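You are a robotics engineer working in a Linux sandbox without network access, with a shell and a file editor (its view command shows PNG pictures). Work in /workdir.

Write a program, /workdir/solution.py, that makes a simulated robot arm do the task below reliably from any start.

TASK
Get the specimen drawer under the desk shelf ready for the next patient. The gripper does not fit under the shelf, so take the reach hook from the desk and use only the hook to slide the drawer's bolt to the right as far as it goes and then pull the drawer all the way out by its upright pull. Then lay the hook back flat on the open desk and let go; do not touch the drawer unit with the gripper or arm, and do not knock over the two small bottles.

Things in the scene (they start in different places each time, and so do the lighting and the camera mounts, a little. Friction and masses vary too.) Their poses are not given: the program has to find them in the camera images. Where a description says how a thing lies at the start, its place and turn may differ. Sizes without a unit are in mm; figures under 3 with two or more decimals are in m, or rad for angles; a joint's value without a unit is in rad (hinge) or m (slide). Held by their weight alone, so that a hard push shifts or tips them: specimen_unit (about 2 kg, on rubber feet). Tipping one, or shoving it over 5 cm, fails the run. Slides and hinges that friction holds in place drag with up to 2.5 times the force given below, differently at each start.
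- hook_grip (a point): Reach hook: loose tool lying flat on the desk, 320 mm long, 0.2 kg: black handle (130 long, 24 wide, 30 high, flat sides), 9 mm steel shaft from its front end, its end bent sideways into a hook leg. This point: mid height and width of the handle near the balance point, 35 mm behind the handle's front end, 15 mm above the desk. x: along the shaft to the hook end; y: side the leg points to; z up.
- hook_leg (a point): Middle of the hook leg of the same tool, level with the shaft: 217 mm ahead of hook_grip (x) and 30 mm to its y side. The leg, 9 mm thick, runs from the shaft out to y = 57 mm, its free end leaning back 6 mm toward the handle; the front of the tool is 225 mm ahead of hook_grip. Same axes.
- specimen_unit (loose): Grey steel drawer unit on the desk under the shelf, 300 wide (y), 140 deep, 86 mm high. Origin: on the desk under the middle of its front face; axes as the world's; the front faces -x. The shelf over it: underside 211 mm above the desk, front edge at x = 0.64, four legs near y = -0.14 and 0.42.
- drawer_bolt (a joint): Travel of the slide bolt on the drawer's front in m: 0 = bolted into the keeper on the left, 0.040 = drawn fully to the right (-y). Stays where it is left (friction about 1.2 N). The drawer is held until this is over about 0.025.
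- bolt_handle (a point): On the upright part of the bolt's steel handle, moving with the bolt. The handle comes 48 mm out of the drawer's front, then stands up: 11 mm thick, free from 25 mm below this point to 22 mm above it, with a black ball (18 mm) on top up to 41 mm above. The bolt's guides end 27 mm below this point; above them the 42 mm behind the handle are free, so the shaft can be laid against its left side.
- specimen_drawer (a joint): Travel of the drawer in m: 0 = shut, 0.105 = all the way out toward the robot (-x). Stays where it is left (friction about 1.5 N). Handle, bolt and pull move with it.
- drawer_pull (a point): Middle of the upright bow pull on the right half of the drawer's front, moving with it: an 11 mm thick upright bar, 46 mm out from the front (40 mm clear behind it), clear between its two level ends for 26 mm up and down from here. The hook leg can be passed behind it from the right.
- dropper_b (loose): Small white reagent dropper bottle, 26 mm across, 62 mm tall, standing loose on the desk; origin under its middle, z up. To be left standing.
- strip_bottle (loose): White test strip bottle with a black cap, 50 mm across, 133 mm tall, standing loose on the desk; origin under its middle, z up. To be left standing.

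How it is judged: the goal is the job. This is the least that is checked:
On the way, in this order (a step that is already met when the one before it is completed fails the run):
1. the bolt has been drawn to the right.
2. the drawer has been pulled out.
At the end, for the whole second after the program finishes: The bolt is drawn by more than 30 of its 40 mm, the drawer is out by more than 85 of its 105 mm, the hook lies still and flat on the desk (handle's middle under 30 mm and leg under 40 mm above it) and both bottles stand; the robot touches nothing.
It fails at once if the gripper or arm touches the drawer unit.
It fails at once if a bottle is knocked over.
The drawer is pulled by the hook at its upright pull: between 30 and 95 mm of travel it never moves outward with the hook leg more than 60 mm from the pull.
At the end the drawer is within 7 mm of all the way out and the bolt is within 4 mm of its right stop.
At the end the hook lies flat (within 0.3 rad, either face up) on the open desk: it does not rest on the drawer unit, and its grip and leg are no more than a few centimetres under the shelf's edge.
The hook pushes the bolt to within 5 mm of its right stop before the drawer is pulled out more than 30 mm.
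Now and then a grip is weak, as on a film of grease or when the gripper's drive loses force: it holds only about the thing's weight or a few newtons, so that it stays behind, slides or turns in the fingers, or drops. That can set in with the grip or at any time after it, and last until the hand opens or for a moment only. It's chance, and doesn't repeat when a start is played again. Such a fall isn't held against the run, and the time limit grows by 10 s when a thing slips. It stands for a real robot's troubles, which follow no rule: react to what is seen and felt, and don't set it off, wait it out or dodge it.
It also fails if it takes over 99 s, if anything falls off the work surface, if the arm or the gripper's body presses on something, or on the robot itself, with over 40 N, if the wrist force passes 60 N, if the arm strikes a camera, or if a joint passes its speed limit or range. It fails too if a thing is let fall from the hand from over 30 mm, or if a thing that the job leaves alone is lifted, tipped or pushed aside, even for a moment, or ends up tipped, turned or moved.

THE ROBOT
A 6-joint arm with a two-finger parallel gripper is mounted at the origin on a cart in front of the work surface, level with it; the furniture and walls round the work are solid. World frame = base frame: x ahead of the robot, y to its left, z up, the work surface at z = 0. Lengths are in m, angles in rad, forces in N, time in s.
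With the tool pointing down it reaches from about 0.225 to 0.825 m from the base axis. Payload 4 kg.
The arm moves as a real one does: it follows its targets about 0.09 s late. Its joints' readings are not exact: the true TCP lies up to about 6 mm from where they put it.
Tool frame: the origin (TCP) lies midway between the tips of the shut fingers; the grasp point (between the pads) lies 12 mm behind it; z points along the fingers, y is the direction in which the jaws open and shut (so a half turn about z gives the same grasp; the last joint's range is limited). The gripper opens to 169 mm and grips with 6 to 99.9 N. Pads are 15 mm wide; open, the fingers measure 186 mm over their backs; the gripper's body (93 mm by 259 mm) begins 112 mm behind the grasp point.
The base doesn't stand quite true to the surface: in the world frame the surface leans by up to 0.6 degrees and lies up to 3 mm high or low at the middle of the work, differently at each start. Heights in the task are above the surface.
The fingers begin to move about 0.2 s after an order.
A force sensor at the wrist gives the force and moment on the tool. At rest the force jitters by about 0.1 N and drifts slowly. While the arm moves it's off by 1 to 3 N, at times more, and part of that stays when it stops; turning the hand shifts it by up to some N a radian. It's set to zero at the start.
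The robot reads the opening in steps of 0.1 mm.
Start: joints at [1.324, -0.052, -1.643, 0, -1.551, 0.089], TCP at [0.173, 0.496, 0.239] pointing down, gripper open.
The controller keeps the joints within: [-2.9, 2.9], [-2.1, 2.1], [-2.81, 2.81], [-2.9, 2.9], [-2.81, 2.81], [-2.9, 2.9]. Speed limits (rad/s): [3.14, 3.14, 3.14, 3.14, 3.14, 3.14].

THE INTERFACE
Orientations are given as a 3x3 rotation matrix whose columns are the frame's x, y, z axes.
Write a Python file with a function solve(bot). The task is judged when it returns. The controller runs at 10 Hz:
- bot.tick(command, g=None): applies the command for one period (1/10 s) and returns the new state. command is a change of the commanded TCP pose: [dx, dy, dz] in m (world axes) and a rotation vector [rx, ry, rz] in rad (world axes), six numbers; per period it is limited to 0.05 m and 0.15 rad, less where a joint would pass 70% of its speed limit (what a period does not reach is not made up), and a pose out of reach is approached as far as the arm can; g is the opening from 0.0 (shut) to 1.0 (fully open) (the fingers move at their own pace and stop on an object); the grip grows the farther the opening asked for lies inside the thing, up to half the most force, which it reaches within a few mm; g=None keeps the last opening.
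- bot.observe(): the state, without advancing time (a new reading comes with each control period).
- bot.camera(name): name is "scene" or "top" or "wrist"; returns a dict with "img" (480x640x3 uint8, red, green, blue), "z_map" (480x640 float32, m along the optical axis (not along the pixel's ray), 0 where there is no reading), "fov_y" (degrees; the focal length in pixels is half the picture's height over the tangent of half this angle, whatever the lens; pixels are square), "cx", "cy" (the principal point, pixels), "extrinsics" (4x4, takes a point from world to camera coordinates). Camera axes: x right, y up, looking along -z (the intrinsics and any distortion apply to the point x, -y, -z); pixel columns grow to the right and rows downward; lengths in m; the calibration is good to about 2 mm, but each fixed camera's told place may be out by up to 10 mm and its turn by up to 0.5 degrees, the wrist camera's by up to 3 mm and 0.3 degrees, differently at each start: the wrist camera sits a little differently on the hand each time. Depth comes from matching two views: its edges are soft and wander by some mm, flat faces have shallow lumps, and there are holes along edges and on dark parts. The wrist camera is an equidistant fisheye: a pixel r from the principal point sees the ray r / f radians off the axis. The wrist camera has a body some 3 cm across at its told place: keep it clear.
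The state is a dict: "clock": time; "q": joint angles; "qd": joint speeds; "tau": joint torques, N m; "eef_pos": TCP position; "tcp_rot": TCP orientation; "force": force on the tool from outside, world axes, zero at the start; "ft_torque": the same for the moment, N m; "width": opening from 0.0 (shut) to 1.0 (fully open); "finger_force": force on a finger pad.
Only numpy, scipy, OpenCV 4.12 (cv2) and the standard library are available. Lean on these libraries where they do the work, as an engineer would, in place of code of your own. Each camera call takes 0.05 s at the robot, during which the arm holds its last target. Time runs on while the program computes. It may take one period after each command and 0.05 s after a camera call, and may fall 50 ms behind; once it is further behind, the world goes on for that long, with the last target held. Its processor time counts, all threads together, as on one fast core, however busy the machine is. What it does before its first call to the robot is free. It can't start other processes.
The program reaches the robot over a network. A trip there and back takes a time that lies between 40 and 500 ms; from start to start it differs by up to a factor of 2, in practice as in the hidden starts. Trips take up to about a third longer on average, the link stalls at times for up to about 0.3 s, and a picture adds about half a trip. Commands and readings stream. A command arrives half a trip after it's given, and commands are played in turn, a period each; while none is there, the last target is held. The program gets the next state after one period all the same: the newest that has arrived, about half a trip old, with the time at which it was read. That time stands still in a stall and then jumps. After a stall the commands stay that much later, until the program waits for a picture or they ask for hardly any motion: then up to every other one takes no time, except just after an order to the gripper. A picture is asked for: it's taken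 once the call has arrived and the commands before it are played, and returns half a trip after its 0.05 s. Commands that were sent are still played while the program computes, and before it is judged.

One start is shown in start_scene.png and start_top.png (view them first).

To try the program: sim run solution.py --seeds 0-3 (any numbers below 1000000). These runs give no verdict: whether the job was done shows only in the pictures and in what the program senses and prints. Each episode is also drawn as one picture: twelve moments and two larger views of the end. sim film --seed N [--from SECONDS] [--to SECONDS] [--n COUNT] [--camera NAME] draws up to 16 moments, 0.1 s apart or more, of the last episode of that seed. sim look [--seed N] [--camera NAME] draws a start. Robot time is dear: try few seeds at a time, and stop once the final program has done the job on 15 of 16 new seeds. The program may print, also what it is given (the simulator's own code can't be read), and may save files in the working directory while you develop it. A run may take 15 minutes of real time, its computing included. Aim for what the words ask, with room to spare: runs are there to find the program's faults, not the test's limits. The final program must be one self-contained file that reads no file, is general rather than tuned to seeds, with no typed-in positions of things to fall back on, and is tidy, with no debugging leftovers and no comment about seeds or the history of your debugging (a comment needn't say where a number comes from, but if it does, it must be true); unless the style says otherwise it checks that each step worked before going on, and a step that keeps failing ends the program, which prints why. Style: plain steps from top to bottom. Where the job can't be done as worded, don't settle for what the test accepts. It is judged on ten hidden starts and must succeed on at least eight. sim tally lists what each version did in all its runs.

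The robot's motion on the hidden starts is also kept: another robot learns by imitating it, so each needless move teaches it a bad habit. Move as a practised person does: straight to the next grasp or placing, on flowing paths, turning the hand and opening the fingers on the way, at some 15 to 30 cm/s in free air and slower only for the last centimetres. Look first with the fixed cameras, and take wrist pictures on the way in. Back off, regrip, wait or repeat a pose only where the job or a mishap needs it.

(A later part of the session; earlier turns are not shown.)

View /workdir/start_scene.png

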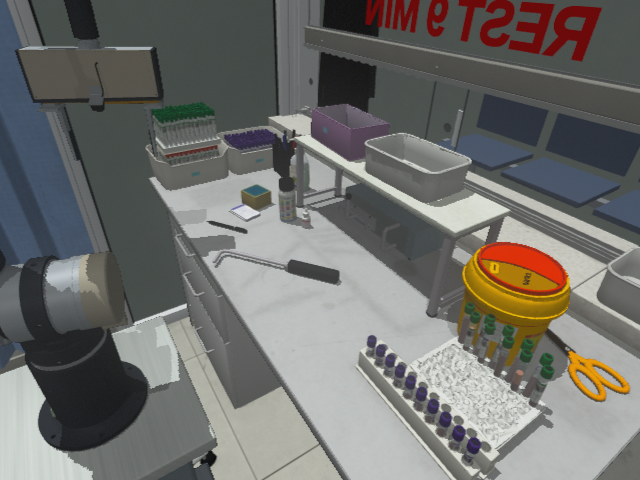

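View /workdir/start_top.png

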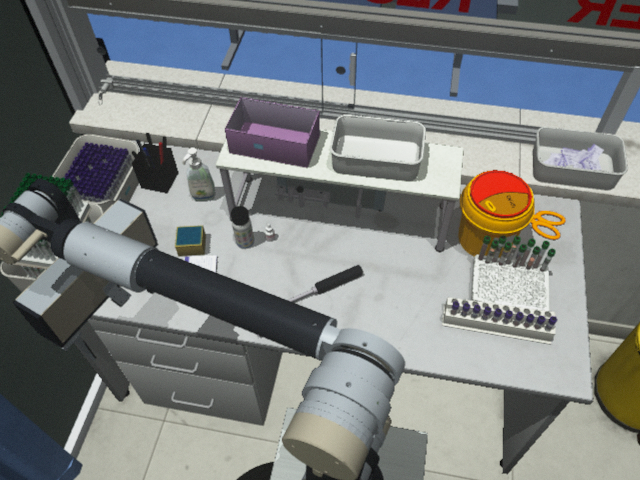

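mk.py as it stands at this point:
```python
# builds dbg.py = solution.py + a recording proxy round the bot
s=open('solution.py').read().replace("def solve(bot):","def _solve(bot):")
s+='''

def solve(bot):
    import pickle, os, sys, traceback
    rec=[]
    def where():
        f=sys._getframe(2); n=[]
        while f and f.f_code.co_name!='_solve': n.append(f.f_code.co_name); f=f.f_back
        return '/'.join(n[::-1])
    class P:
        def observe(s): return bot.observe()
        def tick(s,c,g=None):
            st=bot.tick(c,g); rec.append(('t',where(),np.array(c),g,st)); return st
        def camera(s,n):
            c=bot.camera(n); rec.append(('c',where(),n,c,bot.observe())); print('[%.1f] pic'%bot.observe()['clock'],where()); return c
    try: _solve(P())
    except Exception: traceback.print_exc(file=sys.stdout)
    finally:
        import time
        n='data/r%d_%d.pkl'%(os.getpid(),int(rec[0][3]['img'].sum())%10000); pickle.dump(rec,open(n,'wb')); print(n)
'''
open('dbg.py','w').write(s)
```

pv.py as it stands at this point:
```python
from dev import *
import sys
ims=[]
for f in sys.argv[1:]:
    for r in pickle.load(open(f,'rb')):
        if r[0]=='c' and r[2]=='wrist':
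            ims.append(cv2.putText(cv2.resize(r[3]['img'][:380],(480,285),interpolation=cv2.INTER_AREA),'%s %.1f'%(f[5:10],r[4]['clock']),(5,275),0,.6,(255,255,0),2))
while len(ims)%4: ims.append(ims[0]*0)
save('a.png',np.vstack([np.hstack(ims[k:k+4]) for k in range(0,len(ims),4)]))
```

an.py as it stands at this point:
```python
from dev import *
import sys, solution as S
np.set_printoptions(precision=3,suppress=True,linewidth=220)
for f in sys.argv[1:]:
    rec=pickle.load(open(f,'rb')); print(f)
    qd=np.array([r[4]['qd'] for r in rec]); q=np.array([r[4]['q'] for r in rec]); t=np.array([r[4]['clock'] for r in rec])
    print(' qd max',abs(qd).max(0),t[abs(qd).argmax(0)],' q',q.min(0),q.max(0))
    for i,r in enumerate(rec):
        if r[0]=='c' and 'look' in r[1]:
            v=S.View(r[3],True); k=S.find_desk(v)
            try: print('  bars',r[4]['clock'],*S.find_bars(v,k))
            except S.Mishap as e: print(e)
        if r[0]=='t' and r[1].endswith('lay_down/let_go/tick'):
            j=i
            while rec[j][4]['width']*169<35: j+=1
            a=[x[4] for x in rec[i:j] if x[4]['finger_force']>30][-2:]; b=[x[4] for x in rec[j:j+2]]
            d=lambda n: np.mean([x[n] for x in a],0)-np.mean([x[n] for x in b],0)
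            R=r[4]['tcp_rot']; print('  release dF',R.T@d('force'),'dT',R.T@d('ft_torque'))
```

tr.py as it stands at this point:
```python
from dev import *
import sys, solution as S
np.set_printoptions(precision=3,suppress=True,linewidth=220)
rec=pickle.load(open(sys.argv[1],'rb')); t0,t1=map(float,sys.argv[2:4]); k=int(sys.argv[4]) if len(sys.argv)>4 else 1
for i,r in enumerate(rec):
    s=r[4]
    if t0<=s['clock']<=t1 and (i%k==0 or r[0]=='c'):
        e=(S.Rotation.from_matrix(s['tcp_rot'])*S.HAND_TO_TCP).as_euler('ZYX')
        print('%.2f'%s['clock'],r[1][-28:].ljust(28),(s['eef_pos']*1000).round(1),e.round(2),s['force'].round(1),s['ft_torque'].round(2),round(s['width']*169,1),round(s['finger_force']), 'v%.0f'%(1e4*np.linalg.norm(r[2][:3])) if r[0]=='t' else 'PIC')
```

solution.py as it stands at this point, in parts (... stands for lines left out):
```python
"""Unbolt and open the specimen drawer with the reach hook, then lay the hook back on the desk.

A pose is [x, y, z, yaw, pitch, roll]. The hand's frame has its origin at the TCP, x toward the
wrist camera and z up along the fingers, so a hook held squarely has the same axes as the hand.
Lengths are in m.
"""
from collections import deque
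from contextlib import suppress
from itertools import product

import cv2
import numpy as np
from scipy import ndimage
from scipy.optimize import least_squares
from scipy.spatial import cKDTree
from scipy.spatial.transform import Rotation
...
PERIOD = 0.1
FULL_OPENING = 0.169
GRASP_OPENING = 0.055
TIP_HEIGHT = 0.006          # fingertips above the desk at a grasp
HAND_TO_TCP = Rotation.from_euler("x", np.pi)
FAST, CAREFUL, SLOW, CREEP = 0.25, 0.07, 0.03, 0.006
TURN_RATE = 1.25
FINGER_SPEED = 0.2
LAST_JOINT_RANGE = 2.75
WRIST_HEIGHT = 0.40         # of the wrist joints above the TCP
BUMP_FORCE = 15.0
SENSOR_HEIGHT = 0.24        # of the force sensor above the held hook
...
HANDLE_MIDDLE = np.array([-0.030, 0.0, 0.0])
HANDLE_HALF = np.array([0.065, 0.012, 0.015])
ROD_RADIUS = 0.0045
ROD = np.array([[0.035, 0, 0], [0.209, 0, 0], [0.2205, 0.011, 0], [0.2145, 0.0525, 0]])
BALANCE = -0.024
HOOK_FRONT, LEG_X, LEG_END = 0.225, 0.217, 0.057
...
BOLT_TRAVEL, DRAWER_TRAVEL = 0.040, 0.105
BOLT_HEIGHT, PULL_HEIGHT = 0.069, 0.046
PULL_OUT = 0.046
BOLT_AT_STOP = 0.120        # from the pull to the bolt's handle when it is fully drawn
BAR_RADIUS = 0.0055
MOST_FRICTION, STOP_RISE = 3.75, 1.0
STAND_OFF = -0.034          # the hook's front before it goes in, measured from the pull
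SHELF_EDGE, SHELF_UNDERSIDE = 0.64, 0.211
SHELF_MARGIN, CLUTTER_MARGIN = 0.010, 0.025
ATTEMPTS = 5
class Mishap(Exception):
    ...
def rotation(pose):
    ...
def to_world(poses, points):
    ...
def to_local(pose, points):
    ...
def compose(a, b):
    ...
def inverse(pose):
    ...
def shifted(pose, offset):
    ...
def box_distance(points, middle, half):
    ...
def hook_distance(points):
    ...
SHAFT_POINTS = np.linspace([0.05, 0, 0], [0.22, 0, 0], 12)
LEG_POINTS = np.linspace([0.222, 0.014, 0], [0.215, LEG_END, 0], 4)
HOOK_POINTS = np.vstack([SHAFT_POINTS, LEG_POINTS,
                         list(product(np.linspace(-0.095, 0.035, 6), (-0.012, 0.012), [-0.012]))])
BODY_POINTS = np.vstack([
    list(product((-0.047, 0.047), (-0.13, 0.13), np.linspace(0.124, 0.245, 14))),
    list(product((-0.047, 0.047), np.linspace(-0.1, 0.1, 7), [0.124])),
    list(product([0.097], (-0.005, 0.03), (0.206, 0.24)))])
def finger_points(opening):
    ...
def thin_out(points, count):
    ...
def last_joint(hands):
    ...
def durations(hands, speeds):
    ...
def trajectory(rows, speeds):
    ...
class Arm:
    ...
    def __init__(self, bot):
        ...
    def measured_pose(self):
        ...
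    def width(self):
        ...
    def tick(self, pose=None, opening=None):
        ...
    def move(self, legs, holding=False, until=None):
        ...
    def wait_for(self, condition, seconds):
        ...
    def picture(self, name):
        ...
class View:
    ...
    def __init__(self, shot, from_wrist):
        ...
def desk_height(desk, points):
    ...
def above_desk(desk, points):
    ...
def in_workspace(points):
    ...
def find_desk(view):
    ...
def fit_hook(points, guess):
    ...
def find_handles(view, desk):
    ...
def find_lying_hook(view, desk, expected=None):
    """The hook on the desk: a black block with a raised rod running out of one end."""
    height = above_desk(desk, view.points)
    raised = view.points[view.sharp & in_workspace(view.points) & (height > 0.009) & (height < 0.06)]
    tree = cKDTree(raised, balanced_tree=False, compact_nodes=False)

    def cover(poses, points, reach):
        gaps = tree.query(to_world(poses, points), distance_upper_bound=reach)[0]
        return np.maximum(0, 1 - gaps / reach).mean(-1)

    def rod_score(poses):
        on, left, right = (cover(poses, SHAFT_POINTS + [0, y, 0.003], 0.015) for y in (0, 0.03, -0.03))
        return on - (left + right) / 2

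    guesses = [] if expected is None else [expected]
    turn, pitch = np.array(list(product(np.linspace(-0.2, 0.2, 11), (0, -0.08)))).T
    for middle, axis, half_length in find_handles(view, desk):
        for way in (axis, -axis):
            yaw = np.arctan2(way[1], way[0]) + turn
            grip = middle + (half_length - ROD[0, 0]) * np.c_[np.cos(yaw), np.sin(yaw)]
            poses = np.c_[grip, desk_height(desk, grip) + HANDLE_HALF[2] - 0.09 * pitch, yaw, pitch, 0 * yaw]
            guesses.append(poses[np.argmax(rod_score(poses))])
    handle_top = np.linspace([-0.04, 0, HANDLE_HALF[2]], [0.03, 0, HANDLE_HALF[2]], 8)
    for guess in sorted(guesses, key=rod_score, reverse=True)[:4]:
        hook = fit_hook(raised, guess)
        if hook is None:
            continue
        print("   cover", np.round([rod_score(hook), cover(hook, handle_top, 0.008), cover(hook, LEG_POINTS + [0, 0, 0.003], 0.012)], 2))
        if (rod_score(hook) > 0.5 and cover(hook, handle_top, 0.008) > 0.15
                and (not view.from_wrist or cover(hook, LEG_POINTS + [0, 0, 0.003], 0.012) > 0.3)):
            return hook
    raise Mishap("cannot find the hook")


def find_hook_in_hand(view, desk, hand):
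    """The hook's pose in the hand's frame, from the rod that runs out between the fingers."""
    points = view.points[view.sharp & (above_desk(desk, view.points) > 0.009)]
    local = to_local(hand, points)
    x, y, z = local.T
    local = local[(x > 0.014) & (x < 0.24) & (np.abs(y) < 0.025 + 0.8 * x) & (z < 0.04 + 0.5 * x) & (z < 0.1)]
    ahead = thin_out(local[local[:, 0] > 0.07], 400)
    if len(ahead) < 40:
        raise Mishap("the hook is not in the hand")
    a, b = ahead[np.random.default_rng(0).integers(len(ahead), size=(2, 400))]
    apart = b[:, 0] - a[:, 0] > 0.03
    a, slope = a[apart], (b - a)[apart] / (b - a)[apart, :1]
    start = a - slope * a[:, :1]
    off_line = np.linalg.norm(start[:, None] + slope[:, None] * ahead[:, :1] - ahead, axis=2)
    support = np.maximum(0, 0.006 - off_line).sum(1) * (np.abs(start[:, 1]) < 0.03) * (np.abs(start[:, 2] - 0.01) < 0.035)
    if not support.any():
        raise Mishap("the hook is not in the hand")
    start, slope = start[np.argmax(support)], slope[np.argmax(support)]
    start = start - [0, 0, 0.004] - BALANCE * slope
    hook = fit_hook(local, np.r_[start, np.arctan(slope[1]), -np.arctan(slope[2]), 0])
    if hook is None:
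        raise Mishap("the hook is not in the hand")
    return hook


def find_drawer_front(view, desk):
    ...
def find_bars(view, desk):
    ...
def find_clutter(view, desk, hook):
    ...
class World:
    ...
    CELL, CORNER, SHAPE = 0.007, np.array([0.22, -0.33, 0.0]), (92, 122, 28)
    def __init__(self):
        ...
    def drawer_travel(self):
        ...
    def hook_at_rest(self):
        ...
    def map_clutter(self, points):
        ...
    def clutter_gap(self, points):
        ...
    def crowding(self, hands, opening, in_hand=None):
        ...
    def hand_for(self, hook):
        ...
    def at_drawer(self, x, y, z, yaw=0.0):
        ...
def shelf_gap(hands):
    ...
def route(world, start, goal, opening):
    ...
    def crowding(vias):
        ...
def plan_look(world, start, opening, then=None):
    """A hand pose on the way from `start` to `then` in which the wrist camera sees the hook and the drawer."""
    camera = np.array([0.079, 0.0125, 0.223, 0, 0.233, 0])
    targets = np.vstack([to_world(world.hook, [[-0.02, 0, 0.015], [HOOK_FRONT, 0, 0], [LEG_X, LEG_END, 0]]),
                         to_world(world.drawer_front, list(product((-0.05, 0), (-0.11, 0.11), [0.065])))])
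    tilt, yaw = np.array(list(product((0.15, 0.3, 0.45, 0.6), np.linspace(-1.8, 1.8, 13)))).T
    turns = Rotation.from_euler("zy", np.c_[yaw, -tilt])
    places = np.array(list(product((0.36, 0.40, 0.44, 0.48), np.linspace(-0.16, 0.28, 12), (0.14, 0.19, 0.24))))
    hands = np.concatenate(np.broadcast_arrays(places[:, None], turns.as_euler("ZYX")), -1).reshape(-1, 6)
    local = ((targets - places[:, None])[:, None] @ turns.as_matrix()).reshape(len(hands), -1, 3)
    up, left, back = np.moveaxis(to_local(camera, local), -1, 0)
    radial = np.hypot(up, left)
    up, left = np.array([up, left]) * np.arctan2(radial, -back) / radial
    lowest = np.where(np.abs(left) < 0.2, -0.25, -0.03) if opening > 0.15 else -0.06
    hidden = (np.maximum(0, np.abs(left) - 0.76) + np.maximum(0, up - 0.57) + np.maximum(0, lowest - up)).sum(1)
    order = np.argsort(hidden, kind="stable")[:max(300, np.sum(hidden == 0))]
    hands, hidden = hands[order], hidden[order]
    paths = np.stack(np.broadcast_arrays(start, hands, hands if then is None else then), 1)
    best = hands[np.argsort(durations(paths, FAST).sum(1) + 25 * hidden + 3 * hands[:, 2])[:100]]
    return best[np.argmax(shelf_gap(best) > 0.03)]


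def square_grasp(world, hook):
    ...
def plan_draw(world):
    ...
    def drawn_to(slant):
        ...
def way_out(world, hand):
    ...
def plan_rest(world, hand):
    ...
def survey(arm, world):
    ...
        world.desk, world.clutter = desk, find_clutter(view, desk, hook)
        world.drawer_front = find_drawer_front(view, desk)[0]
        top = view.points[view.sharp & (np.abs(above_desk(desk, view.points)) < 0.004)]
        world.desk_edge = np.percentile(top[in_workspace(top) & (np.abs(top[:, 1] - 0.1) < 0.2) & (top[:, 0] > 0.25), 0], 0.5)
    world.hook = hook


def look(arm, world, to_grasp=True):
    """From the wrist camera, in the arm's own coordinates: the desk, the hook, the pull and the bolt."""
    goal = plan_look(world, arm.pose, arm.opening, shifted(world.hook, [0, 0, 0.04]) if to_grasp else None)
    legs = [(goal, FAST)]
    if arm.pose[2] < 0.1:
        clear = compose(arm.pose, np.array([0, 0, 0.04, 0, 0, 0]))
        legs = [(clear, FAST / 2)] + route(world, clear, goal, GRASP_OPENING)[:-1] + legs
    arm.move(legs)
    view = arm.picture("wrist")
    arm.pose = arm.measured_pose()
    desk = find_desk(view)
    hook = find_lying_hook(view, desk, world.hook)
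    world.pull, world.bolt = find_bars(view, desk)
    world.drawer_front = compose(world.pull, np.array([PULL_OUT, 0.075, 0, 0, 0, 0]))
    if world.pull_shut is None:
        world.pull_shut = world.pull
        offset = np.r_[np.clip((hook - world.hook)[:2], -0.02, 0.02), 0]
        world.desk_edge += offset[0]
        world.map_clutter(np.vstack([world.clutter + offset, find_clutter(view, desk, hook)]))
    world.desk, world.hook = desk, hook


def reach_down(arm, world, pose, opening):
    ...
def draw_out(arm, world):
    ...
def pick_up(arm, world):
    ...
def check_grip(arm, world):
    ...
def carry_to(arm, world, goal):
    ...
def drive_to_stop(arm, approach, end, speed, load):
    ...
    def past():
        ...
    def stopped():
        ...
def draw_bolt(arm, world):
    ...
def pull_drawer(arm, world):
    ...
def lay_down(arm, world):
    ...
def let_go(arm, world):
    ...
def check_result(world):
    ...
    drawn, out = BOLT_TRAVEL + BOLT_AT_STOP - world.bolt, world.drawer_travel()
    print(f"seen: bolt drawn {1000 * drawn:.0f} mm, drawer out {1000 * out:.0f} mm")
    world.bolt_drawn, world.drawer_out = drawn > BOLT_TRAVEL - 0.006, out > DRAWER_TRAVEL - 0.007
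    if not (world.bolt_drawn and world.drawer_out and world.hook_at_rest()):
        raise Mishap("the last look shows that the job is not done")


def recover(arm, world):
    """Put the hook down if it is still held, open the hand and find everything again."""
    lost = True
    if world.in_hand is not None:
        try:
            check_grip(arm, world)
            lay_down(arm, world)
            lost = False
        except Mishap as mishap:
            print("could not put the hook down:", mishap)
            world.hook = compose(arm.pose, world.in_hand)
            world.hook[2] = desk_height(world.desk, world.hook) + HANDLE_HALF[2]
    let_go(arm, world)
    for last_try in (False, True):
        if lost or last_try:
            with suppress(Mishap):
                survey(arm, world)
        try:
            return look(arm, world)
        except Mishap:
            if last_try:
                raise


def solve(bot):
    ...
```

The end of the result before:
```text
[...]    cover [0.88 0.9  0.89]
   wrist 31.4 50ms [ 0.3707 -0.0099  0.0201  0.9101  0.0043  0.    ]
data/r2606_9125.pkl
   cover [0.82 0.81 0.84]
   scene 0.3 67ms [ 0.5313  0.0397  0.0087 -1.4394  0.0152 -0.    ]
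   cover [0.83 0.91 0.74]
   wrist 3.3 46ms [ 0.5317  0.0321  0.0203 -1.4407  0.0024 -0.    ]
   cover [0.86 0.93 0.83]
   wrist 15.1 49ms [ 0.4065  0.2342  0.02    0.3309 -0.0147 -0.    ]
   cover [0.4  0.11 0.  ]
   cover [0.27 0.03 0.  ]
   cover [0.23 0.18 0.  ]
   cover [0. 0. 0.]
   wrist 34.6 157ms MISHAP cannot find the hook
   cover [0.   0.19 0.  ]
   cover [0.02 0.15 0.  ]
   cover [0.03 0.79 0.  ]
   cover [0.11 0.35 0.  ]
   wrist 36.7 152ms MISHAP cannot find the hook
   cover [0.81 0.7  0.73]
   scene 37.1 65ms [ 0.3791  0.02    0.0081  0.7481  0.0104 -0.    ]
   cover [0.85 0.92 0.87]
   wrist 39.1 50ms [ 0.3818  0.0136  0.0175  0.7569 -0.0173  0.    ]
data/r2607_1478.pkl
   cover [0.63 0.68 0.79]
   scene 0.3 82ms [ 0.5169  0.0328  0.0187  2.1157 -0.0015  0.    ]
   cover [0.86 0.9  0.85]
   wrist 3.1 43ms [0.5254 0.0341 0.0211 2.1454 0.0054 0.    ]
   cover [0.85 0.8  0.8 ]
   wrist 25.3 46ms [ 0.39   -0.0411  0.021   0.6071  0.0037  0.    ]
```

```bash
cd /workdir; cat > ed.py <<'E'
s=open('solution.py').read()
def rep(a,b):
    global s
    assert s.count(a)>=1,a
    s=s.replace(a,b)
def between(a,b,new):
    global s
    i=s.index(a); j=s.index(b,i) if b else len(s); s=s[:i]+new+s[j:]
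def done(): open('solution.py','w').write(s)
E
python3 - <<'E'
from ed import *
between('        print("   cover"','    raise Mishap("cannot find the hook")','''        if (rod_score(hook) > 0.4 and cover(hook, handle_top, 0.008) > 0.3 and hook[0] < SHELF_EDGE + 0.05
                and (not view.from_wrist or cover(hook, LEG_POINTS + [0, 0, 0.003], 0.012) > 0.3)):
            return hook
''')
rep('''        if hook is None:
            continue
        if (rod_score(hook) > 0.4 and cover(hook, handle_top, 0.008) > 0.3 and hook[0] < SHELF_EDGE + 0.05
''','''        if (hook is not None and hook[0] < SHELF_EDGE + 0.05
                and rod_score(hook) > 0.4 and cover(hook, handle_top, 0.008) > 0.3
''')
rep('''    best = hands[np.argsort(durations(paths, FAST).sum(1) + 25 * hidden + 3 * hands[:, 2])[:100]]
''','''    cost = durations(paths, FAST).sum(1) + 25 * hidden + 3 * hands[:, 2]
    cost += 5 * (np.linalg.norm(hands[:, :3] - start[:3], axis=1) < 0.045)      # a second look is from a new place
    best = hands[np.argsort(cost)[:100]]
''')
between("def recover",None,'''def find_everything(arm, world, hook_known=False, to_grasp=True):
    """Look with the scene camera, unless the hook's place is known, and then with the wrist camera."""
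    for tries_left in (2, 1, 0):
        try:
            if not hook_known:
                try:
                    survey(arm, world)
                except Mishap:      # the hand may hide it; the last known place will do for aiming
                    if world.hook is None:
                        raise
            return look(arm, world, to_grasp)
        except Mishap:
            hook_known = False
            if not tries_left:
                raise


def recover(arm, world):
    """Put the hook down if it is still held, open the hand and find everything again."""
    put_down = False
    if world.in_hand is not None:
        try:
            check_grip(arm, world)
            lay_down(arm, world)
            put_down = True
        except Mishap as mishap:
            print("could not put the hook down:", mishap)
            world.hook = compose(arm.pose, world.in_hand)
            world.hook[2] = desk_height(world.desk, world.hook) + HANDLE_HALF[2]
    if arm.opening < GRASP_OPENING:
        let_go(arm, world)
    find_everything(arm, world, hook_known=put_down)


def solve(bot):
    arm, world = Arm(bot), World()
    try:
        find_everything(arm, world)
        for _ in range(ATTEMPTS):
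            try:
                if not (world.bolt_drawn and world.drawer_out and world.hook_at_rest()):
                    pick_up(arm, world)
                    if not world.bolt_drawn:
                        draw_bolt(arm, world)
                    if not world.drawer_out:
                        pull_drawer(arm, world)
                    lay_down(arm, world)
                    find_everything(arm, world, hook_known=True, to_grasp=False)
                check_result(world)
                print("done")
                return
            except Mishap as mishap:
                print("mishap:", mishap)
                recover(arm, world)
        print(f"stopping: not done after {ATTEMPTS} attempts")
    except Mishap as mishap:
        print("stopping:", mishap)
''')
rep("from contextlib import suppress\n","")
rep("def look(arm, world, to_grasp=True)","def look(arm, world, to_grasp)")
done()
E
mkdir -p old; mv data/r* old/; python3 mk.py; sim run dbg.py --seeds 13,20,27,93; python3 pv.py data/r*; python3 an.py data/r* | grep -v bars
```

View /workdir/a.png

```text
seed 13: ran (18.68 s, 0.7 s of it while the program computed)
  peaks (forces smoothed over 0.04 s; joint_speed as a share of its limit): {'wrist_N': 5.06, 'joint_speed': 0.47}
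  printed:
    [0.3] pic find_everything/survey/picture
    [3.3] pic find_everything/look/picture
    [8.0] pic pick_up/draw_out/picture
    drawn [ 2.00e-04  4.00e-03  7.60e-03 -7.01e-01 -7.00e-04  0.00e+00] [ 0.569  0.202  0.017 -2.254  0.5    0.     0.168] [-0.107 -0.003 -0.004  0.4   -0.5    0.    -0.113] 0.05499396735273243
    mishap: the hook points at the robot, and the wrist cannot turn that far
    [8.5] pic recover/find_everything/survey/picture
    [10.3] pic recover/find_everything/look/picture
    mishap: the hook points at the robot, and the wrist cannot turn that far
    [10.8] pic recover/find_everything/survey/picture
    [12.1] pic recover/find_everything/look/picture
    mishap: the hook points at the robot, and the wrist cannot turn that far
    [12.6] pic recover/find_everything/survey/picture
    [13.9] pic recover/find_everything/look/picture
    mishap: the hook points at the robot, and the wrist cannot turn that far
    [14.4] pic recover/find_everything/survey/picture
    [15.6] pic recover/find_everything/look/picture
    mishap: the hook points at the robot, and the wrist cannot turn that far
    [16.1] pic recover/find_everything/survey/picture
    [17.2] pic recover/find_everything/look/picture
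    stopping: not done after 5 attempts
    data/r2790_9270.pkl
seed 20: stopped at 5.14 s: the force at the wrist passed 60 N (5.14 s, 0.23 s of it while the program computed)
  peaks (forces smoothed over 0.04 s; joint_speed as a share of its limit): {'wrist_N': 64.5, 'joint_speed': 0.41}
  printed:
    [0.3] pic find_everything/survey/picture
    [3.6] pic find_everything/look/picture
    data/r2791_9171.pkl
seed 27: ran (28.9 s, 0.24 s of it while the program computed)
  peaks (forces smoothed over 0.04 s; joint_speed as a share of its limit): {'wrist_N': 8.27, 'joint_speed': 0.59}
  printed:
    [0.3] pic find_everything/survey/picture
    [3.2] pic find_everything/look/picture
    [6.8] pic pick_up/draw_out/picture
    drawn [ 0.0244  0.0144  0.0066 -0.0123  0.0021  0.    ] [ 0.482  0.05   0.012 -1.445 -0.     0.     0.135] [-0.018 -0.002  0.     0.     0.     0.    -0.08 ] 0.05499396735273243
    [10.6] pic draw_bolt/carry_to/check_grip/picture
    in hand [ 0.024  -0.0018  0.0077  0.0107  0.0001  0.0001] 0.0236
    stop True 0.0017 3.49 2.11
    [16.6] pic pull_drawer/carry_to/check_grip/picture
    in hand [ 0.0244 -0.0016  0.0071  0.0016  0.0001  0.    ] 0.0236
    stop True -0.0005 4.8 3.05
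    [27.4] pic find_everything/look/picture
    seen: bolt drawn 39 mm, drawer out 109 mm
    done
    data/r2797_9125.pkl
seed 93: ran (46.18 s, 0.5 s of it while the program computed)
  peaks (forces smoothed over 0.04 s; joint_speed as a share of its limit): {'wrist_N': 8.08, 'joint_speed': 0.42}
  printed:
    [0.3] pic find_everything/survey/picture
    [3.2] pic find_everything/look/picture
    [9.2] pic pick_up/draw_out/picture
    drawn [ 2.880e-02  9.700e-03  4.300e-03 -1.557e-01  7.900e-03  1.000e-04] [ 0.609  0.133  0.015 -2.562  0.5    0.     0.168] [-0.145  0.015 -0.004  0.8   -0.5    0.    -0.113] 0.05499396735273243
    [13.5] pic draw_bolt/carry_to/check_grip/picture
    in hand [ 0.0237  0.      0.0066  0.0031 -0.     -0.0005] 0.0238
    stop False 0.0106 2.31 1.74
    mishap: felt no stop
    [18.9] pic recover/check_grip/picture
    in hand [ 0.0246  0.0057  0.0054  0.2054 -0.0086 -0.    ] 0.0264
    [23.8] pic recover/find_everything/look/picture
    [28.0] pic draw_bolt/carry_to/check_grip/picture
    in hand [ 0.025  -0.0002  0.0078 -0.0031 -0.01   -0.    ] 0.0236
    stop True 0.0061 4.24 2.79
    [34.6] pic pull_drawer/carry_to/check_grip/picture
    in hand [ 0.0251  0.0002  0.0077 -0.0088 -0.0075  0.0001] 0.0236
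    stop True 0.0007 5.87 3.0
    [44.6] pic find_everything/look/picture
    seen: bolt drawn 40 mm, drawer out 109 mm
    done
    data/r2792_6035.pkl
seed 13 drawn, picture: /workdir/pics/film_20_13.png
seed 20 drawn, picture: /workdir/pics/film_20_20.png
seed 27 drawn, picture: /workdir/pics/film_20_27.png
seed 93 drawn, picture: /workdir/pics/film_20_93.png
4 run
data/r2790_9270.pkl
 qd max [0.758 0.914 0.628 0.816 0.63  1.441] [ 9.683  9.683  9.683  5.017 15.133  2.625]  q [ 0.201 -0.762 -2.476 -0.491 -1.549  0.088] [ 1.325  0.027 -1.645  0.465 -0.723  2.488]
data/r2791_9171.pkl
 qd max [1.011 1.255 0.614 0.852 0.556 1.239] [3.058 4.417 4.417 4.917 3.058 4.417]  q [ 0.061 -0.952 -2.545 -0.419 -1.549 -1.856] [ 1.322 -0.05  -1.645  0.004 -0.894  0.089]
data/r2792_6035.pkl
 qd max [0.606 0.73  0.606 0.71  0.612 1.309] [22.983 23.2    1.3    2.617  5.6   41.425]  q [ 0.141 -0.823 -2.477 -0.497 -1.549 -1.144] [ 1.324  0.152 -1.645  0.337 -0.621  2.507]
  release dF [nan nan nan] dT [nan nan nan]
  release dF [-0.14   0.017  1.584] dT [ 0.     0.003 -0.006]
data/r2797_9125.pkl
 qd max [1.008 0.833 0.578 0.701 0.426 1.828] [26.858 26.858  4.108  2.7    4.108 26.858]  q [-0.231 -1.073 -2.535 -0.475 -1.549 -0.539] [ 1.322  0.13  -1.645  0.163 -0.909  1.655]
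  release dF [0.    0.108 2.769] dT [-0.012 -0.019  0.008]
numpy/_core/fromnumeric.py:3860: RuntimeWarning: Mean of empty slice.
  return _methods._mean(a, axis=axis, dtype=dtype,
numpy/_core/_methods.py:144: RuntimeWarning: invalid value encountered in scalar divide
  ret = ret.dtype.type(ret / rcount)
```

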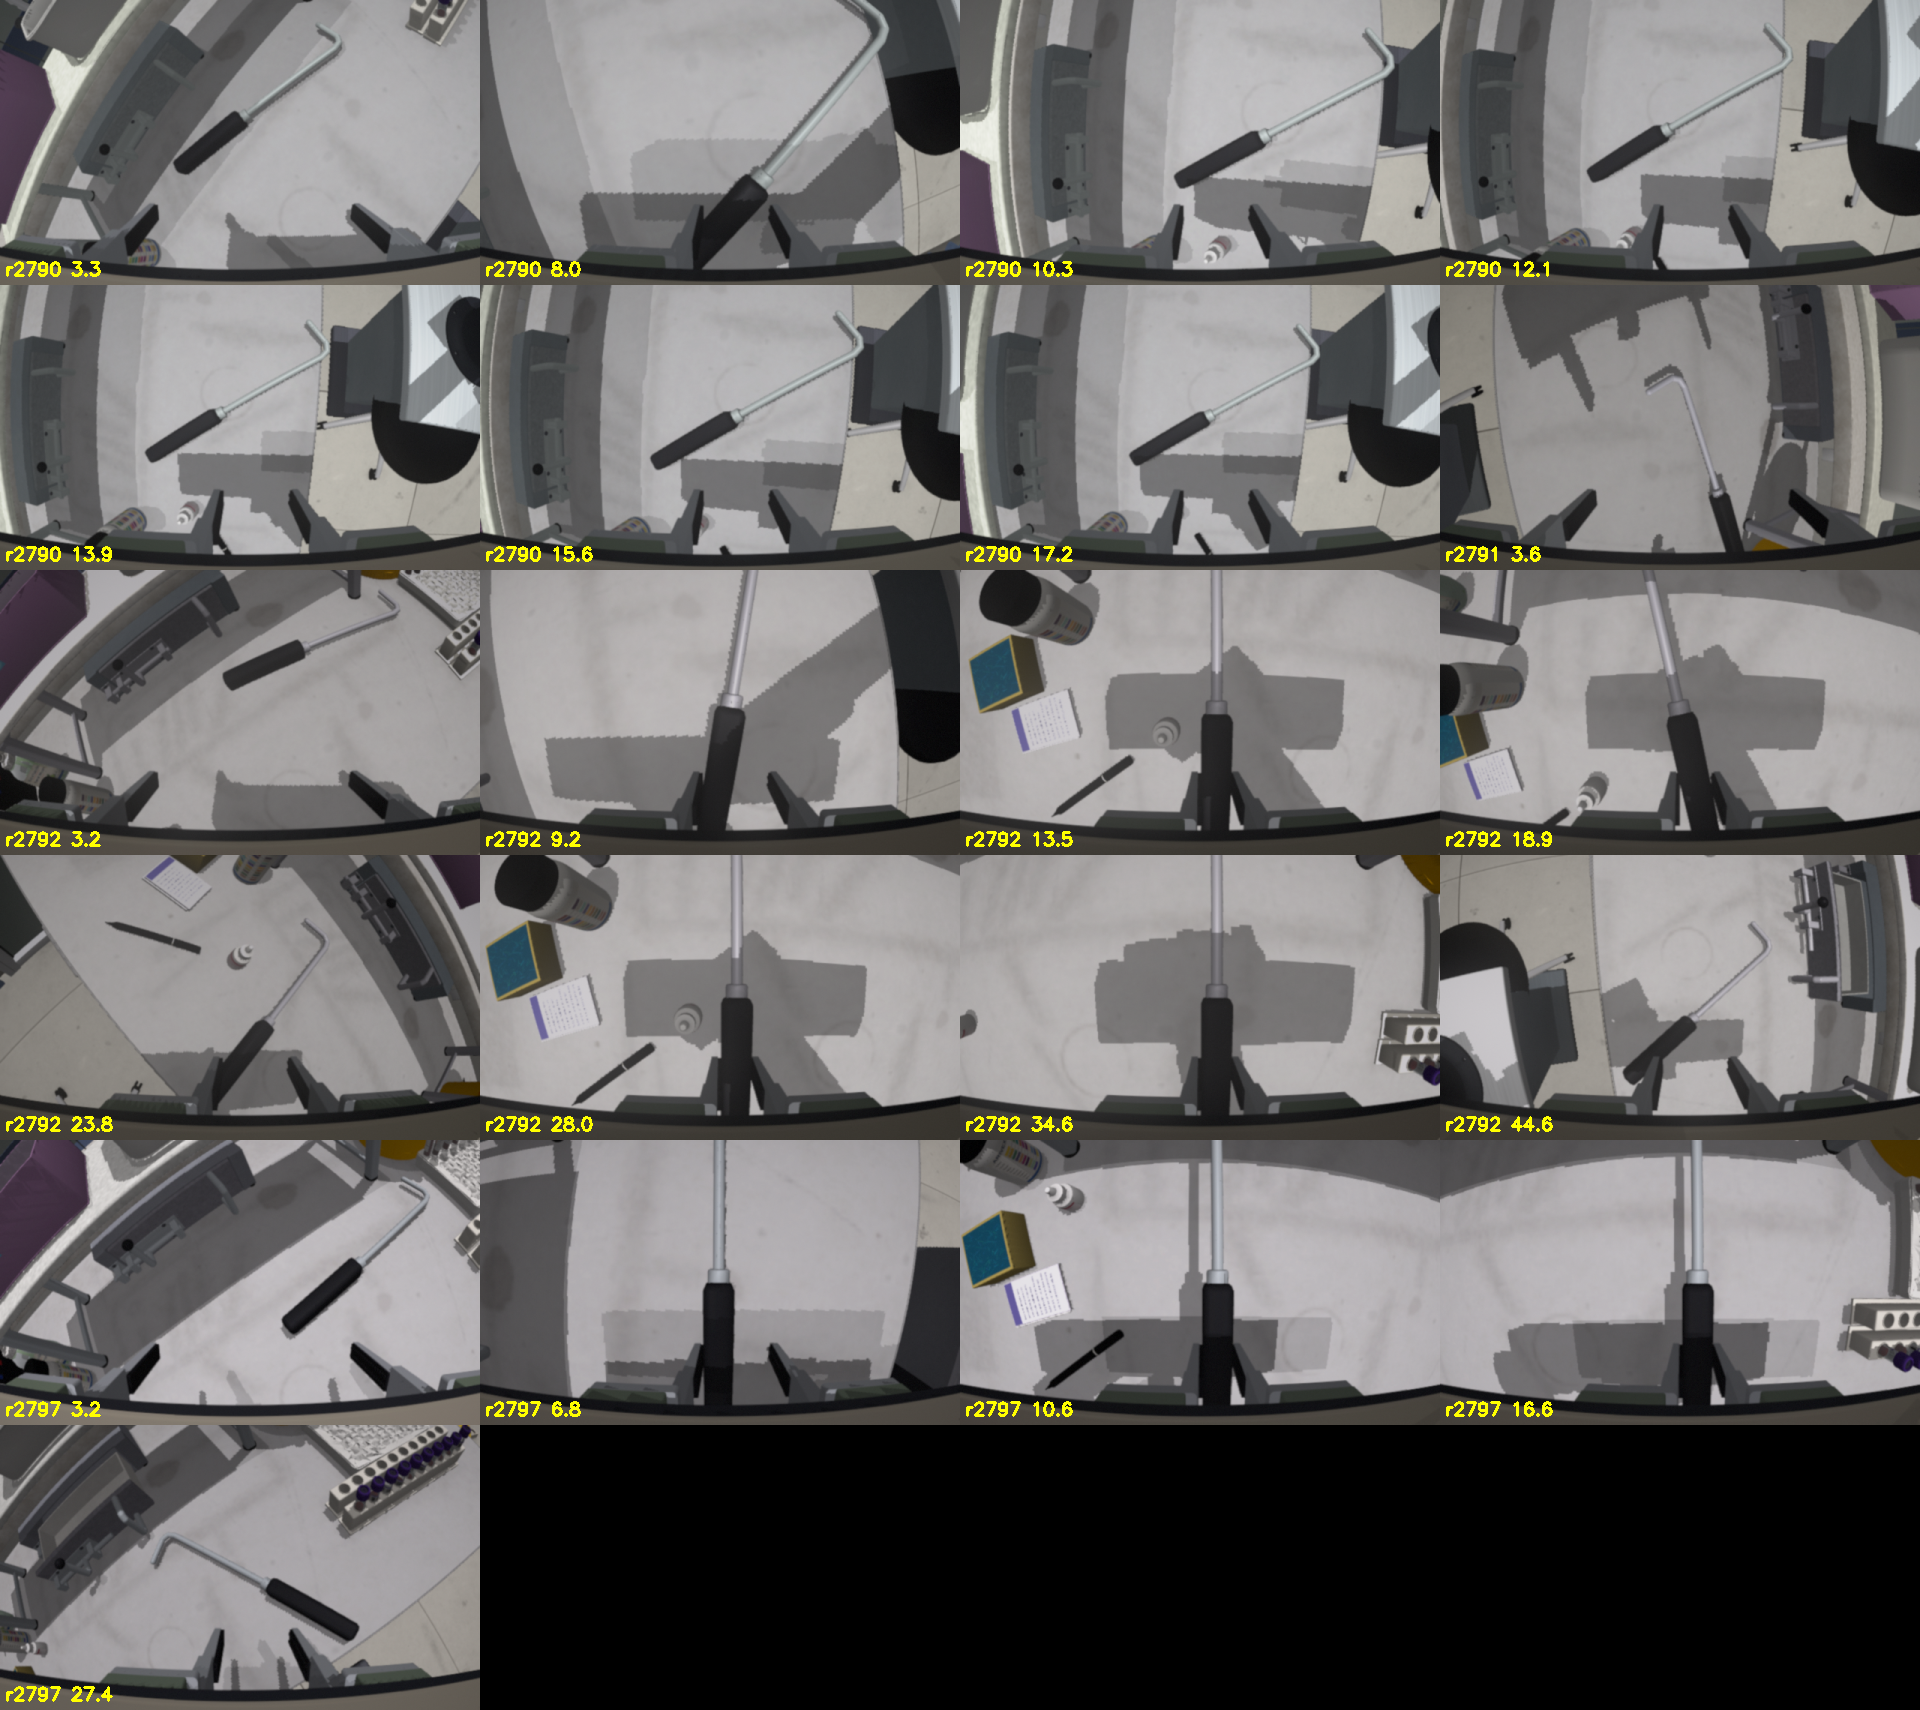

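```bash
cd /workdir; python3 tr.py data/r2791* 3.5 6;python3 tr.py data/r2792* 13.4 24 2
```

View /workdir/pics/film_20_20.png

```text
3.56 find_everything/look/picture [440.6  -0.4 144.1] [ 1.52 -0.04 -0.6 ] [-0.1  0.  -0.1] [-0.02  0.96 -0.01] 169.0 0 PIC
3.77 pick_up/draw_out/move/tick   [440.7  -0.  143.1] [ 1.52 -0.04 -0.6 ] [-0.1 -0.2  0.2] [-0.01  0.96 -0.01] 169.0 0 v15
3.89 pick_up/draw_out/move/tick   [440.6   0.  142.8] [ 1.52 -0.04 -0.6 ] [-0.6 -0.3  0.1] [-0.02  0.97 -0.01] 169.0 0 v71
3.99 pick_up/draw_out/move/tick   [440.7   0.2 142.5] [ 1.52 -0.04 -0.6 ] [-0.2 -0.1  0.9] [-0.03  0.9  -0.03] 169.0 0 v152
4.12 pick_up/draw_out/move/tick   [439.9   0.4 138.6] [ 1.52 -0.04 -0.59] [-1.1 -0.  -1.8] [-0.03  1.1  -0.02] 169.0 0 v209
4.20 pick_up/draw_out/move/tick   [442.2  -2.  137.6] [ 1.54 -0.03 -0.58] [-0.6 -0.1  0.2] [ 0.02  0.95 -0.03] 168.9 0 v223
4.31 pick_up/draw_out/move/tick   [449.  -10.2 132.8] [ 1.58  0.01 -0.55] [-1.5  0.9 -0.5] [0.06 0.93 0.01] 168.2 0 v224
4.42 pick_up/draw_out/move/tick   [460.4 -24.2 123.5] [ 1.66  0.06 -0.48] [1.3 0.7 0.1] [0.05 0.78 0.01] 166.1 0 v224
4.46 pick_up/draw_out/move/tick   [465.1 -31.2 118.9] [ 1.69  0.09 -0.46] [ 1.5  0.5 -1. ] [0.11 0.65 0.04] 165.4 0 v224
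4.55 pick_up/draw_out/move/tick   [477.  -45.  109.8] [ 1.76  0.14 -0.4 ] [0.4 1.9 1.2] [ 0.03  0.64 -0.02] 162.2 0 v223
4.65 pick_up/draw_out/move/tick   [489.4 -60.5  99.4] [ 1.85  0.2  -0.33] [-0.3  0.8  0. ] [ 0.1  0.6 -0. ] 158.4 0 v208
4.82 pick_up/draw_out/move/tick   [510.2 -87.1  82.3] [ 1.99  0.3  -0.21] [ 0.6 -0.1 -0.1] [0.27 0.49 0.01] 151.8 0 v162
4.92 pick_up/draw_out/move/tick   [ 522.8 -102.7   72.2] [ 2.08  0.36 -0.14] [-0.4  0.4  0.1] [0.37 0.45 0.02] 147.9 0 v106
5.02 pick_up/draw_out/move/tick   [ 534.7 -117.4   62.4] [ 2.16  0.42 -0.08] [0.6 0.  0.2] [0.45 0.43 0.04] 144.1 0 v75
13.53 /carry_to/check_grip/picture [440.3 277.8  69.7] [ 0.02 -0.    0.  ] [-0.5  0.5 -1.7] [ 0.    0.01 -0.02] 23.8 28 PIC
13.67 bolt/drive_to_stop/move/tick [440.5 277.4  69.6] [ 0.02 -0.    0.  ] [-0.4  0.7 -1.7] [ 0.01  0.02 -0.02] 23.8 28 v33
13.91 bolt/drive_to_stop/move/tick [440.9 276.5  69.5] [ 0.01 -0.    0.  ] [-0.4  0.4 -1.8] [ 0.   -0.   -0.02] 23.8 28 v98
14.11 bolt/drive_to_stop/move/tick [442.4 276.6  69.5] [ 0.01  0.   -0.  ] [-0.4  0.2 -1.6] [-0.01  0.03 -0.02] 23.8 28 v105
14.31 bolt/drive_to_stop/move/tick [453.8 276.9  69.5] [ 0.01  0.   -0.  ] [-0.7 -0.1 -1.8] [-0.    0.04 -0.02] 23.8 28 v77
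14.52 bolt/drive_to_stop/move/tick [477.1 277.8  69.3] [ 0.01 -0.    0.  ] [ 1.7  1.4 -2.2] [ 0.15 -0.24 -0.02] 23.8 28 v47
14.74 bolt/drive_to_stop/move/tick [498.6 275.7  69.1] [ 0.01 -0.    0.  ] [-0.1  1.3 -1.8] [ 0.08 -0.07 -0.03] 23.8 28 v50
14.88 bolt/drive_to_stop/move/tick [504.8 271.4  69. ] [ 0.01 -0.    0.  ] [ 0.9  1.3 -1.5] [ 0.05 -0.09 -0.02] 23.8 28 v50
15.14 bolt/drive_to_stop/move/tick [506.2 260.5  69.5] [ 0.01 -0.    0.  ] [ 0.3  1.4 -1.8] [ 0.23 -0.07  0.2 ] 23.8 28 v46
15.34 bolt/drive_to_stop/move/tick [504.8 251.3  69.3] [ 0.01 -0.    0.  ] [ 0.   1.9 -1.6] [ 0.4  -0.01  0.32] 24.2 28 v17
15.54 bolt/drive_to_stop/move/tick [505.3 240.8  69.3] [ 0.01 -0.    0.  ] [ 0.3  2.4 -2.1] [ 0.47 -0.05  0.39] 24.8 28 v6
15.74 bolt/drive_to_stop/move/tick [505.5 234.3  69.2] [ 0.01 -0.    0.  ] [ 0.3  2.5 -1.6] [ 0.5  -0.03  0.41] 25.2 28 v6
15.87 bolt/drive_to_stop/move/tick [505.5 232.8  69.2] [ 0.01 -0.    0.  ] [-0.   2.6 -1.4] [ 0.53 -0.03  0.42] 25.2 28 v6
16.12 bolt/drive_to_stop/move/tick [505.5 231.4  69.1] [ 0.01 -0.    0.  ] [ 0.   2.9 -1.5] [ 0.56 -0.01  0.44] 25.3 28 v6
16.27 bolt/drive_to_stop/move/tick [505.5 230.4  69.1] [ 0.01 -0.    0.  ] [ 0.1  2.9 -1.8] [ 0.55 -0.03  0.45] 25.5 28 v6
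16.53 bolt/drive_to_stop/move/tick [505.6 228.9  69.1] [ 0.01 -0.    0.  ] [-0.2  2.9 -1.7] [ 0.57 -0.01  0.43] 25.5 28 v6
16.74 bolt/drive_to_stop/move/tick [505.6 227.6  69.1] [ 0.01 -0.    0.  ] [ 0.1  3.  -1.8] [ 0.57 -0.01  0.45] 25.6 28 v6
16.93 bolt/drive_to_stop/move/tick [505.5 226.4  69.1] [ 0.01 -0.    0.  ] [ 0.1  2.8 -1.5] [ 0.58 -0.    0.44] 25.7 28 v6
17.14 bolt/drive_to_stop/move/tick [505.6 225.2  69.1] [ 0.01 -0.    0.  ] [-0.2  2.9 -1.6] [0.58 0.   0.46] 25.7 28 v6
17.32 bolt/drive_to_stop/move/tick [505.6 224.1  69.1] [ 0.01 -0.    0.  ] [-0.1  2.9 -1.8] [ 0.58 -0.    0.46] 25.9 28 v6
17.52 bolt/drive_to_stop/move/tick [505.6 222.9  69.1] [ 0.01 -0.    0.  ] [ 0.   2.9 -1.7] [ 0.59 -0.    0.46] 25.9 28 v6
17.74 bolt/drive_to_stop/move/tick [505.6 221.6  69.1] [ 0.01 -0.    0.  ] [-0.1  3.1 -1.4] [0.59 0.03 0.47] 26.0 28 v6
17.90 bolt/drive_to_stop/move/tick [505.6 220.6  69.1] [ 0.01 -0.    0.  ] [-0.1  3.  -1.6] [0.6  0.   0.48] 26.2 28 v6
18.08 bolt/drive_to_stop/move/tick [505.6 219.5  69.1] [ 0.01 -0.    0.  ] [-0.3  2.9 -1.9] [0.61 0.01 0.48] 26.2 28 v2
18.32 bolt/drive_to_stop/move/tick [505.6 218.1  69.1] [ 0.01 -0.    0.  ] [-0.1  3.  -1.9] [0.62 0.02 0.49] 26.3 28 v0
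18.85 recover/check_grip/picture   [505.7 217.   69.1] [ 0.01 -0.    0.  ] [-0.2  3.2 -1.7] [0.62 0.03 0.49] 26.4 28 PIC
18.99 recover/lay_down/move/tick   [505.7 217.   69.1] [ 0.01 -0.    0.  ] [-0.2  3.1 -1.8] [0.62 0.02 0.49] 26.4 28 v5
19.18 recover/lay_down/move/tick   [505.7 217.   69.1] [ 0.01 -0.    0.  ] [-0.1  3.2 -1.7] [0.62 0.03 0.49] 26.4 28 v43
19.40 recover/lay_down/move/tick   [505.7 217.   69.1] [ 0.01 -0.    0.  ] [ 0.2  2.6 -1.6] [ 0.55 -0.01  0.47] 26.4 28 v119
19.54 recover/lay_down/move/tick   [504.5 219.7  69.1] [ 0.01 -0.    0.  ] [-0.3  2.5 -1.7] [ 0.52 -0.    0.46] 26.2 28 v151
19.79 recover/lay_down/move/tick   [485.7 226.1  69. ] [0.01 0.   0.  ] [ 0.1  2.9 -2. ] [0.49 0.04 0.4 ] 25.3 28 v220
19.98 recover/lay_down/move/tick   [458.9 225.2  67.6] [ 0.01  0.   -0.  ] [ 0.6 -0.4 -1.8] [-0.05 -0.   -0.01] 23.8 28 v132
20.16 recover/lay_down/move/tick   [429.5 223.8  55.3] [ 0.05 -0.    0.  ] [ 0.5  0.4 -1.1] [ 0.02 -0.02 -0.02] 23.8 28 v28
20.37 recover/lay_down/move/tick   [394.8 221.8  32.3] [ 0.13  0.   -0.  ] [-1.5  0.2 -2.8] [-0.11  0.03 -0.  ] 23.8 28 v16
20.57 recover/lay_down/move/tick   [388.  222.5  22.5] [0.16 0.   0.  ] [-0.5  0.5 -2.2] [-0.    0.02 -0.  ] 23.8 28 v11
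20.80 recover/lay_down/move/tick   [389.3 223.6  18.1] [ 0.16 -0.    0.  ] [-0.3  0.4 -1.3] [-0.01  0.02 -0.03] 23.8 28 v1
20.97 recover/lay_down/let_go/tick [388.8 223.1  15.3] [ 0.16 -0.    0.  ] [-0.1  0.4 -1.6] [-0.01  0.01 -0.01] 23.8 28 v0
21.20 ay_down/let_go/wait_for/tick [388.5 222.9  13.9] [ 0.16 -0.    0.  ] [-0.2  0.4 -1.6] [-0.01  0.01 -0.02] 23.8 28 v0
21.35 ay_down/let_go/wait_for/tick [388.5 222.9  13.8] [ 0.16 -0.    0.  ] [-0.3  0.6 -1.6] [-0.01  0.   -0.02] 23.8 28 v0
21.35 ay_down/let_go/wait_for/tick [388.5 222.9  13.8] [ 0.16 -0.    0.  ] [-0.3  0.6 -1.6] [-0.01  0.   -0.02] 23.8 28 v0
21.80 nd_everything/look/move/tick [388.5 222.9  13.8] [ 0.16 -0.    0.  ] [-0.6  0.4  0.1] [-0.01  0.02 -0.02] 55.0 0 v8
21.96 nd_everything/look/move/tick [388.6 222.9  13.9] [ 0.16 -0.    0.  ] [-0.3  0.5  0.2] [-0.    0.   -0.02] 55.0 0 v85
22.17 nd_everything/look/move/tick [388.6 222.9  13.9] [ 0.16 -0.    0.  ] [-0.3  0.5  0. ] [ 0.    0.01 -0.02] 55.0 0 v124
22.38 nd_everything/look/move/tick [386.5 220.9  20. ] [ 0.16  0.   -0.  ] [-0.3  0.  -0.6] [-0.01  0.03 -0.01] 55.0 0 v125
22.57 nd_everything/look/move/tick [388.  222.   42.6] [ 0.17 -0.01 -0.01] [-0.4 -0.1  0.3] [ 0.01 -0.01 -0.01] 55.0 0 v126
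22.80 nd_everything/look/move/tick [385.  227.5  72.8] [ 0.32 -0.06 -0.07] [0.3 0.9 0.4] [ 0.11  0.08 -0.02] 55.0 0 v124
22.98 nd_everything/look/move/tick [376.9 231.8  94.8] [ 0.51 -0.13 -0.16] [-0.2  0.5 -1. ] [0.2  0.28 0.01] 55.0 0 v64
23.20 nd_everything/look/move/tick [366.8 236.6 120.2] [ 0.75 -0.2  -0.27] [-0.6  1.6 -0.7] [0.13 0.58 0.02] 55.0 0 v2
23.78 find_everything/look/picture [359.9 240.9 140.6] [ 0.96 -0.27 -0.36] [ 0.1  0.3 -0.3] [0.   0.74 0.  ] 55.0 0 PIC
23.86 pick_up/move/tick            [359.9 240.8 140.4] [ 0.96 -0.27 -0.36] [-0.2  0.2 -0.1] [0.   0.75 0.  ] 55.0 0 v9
```

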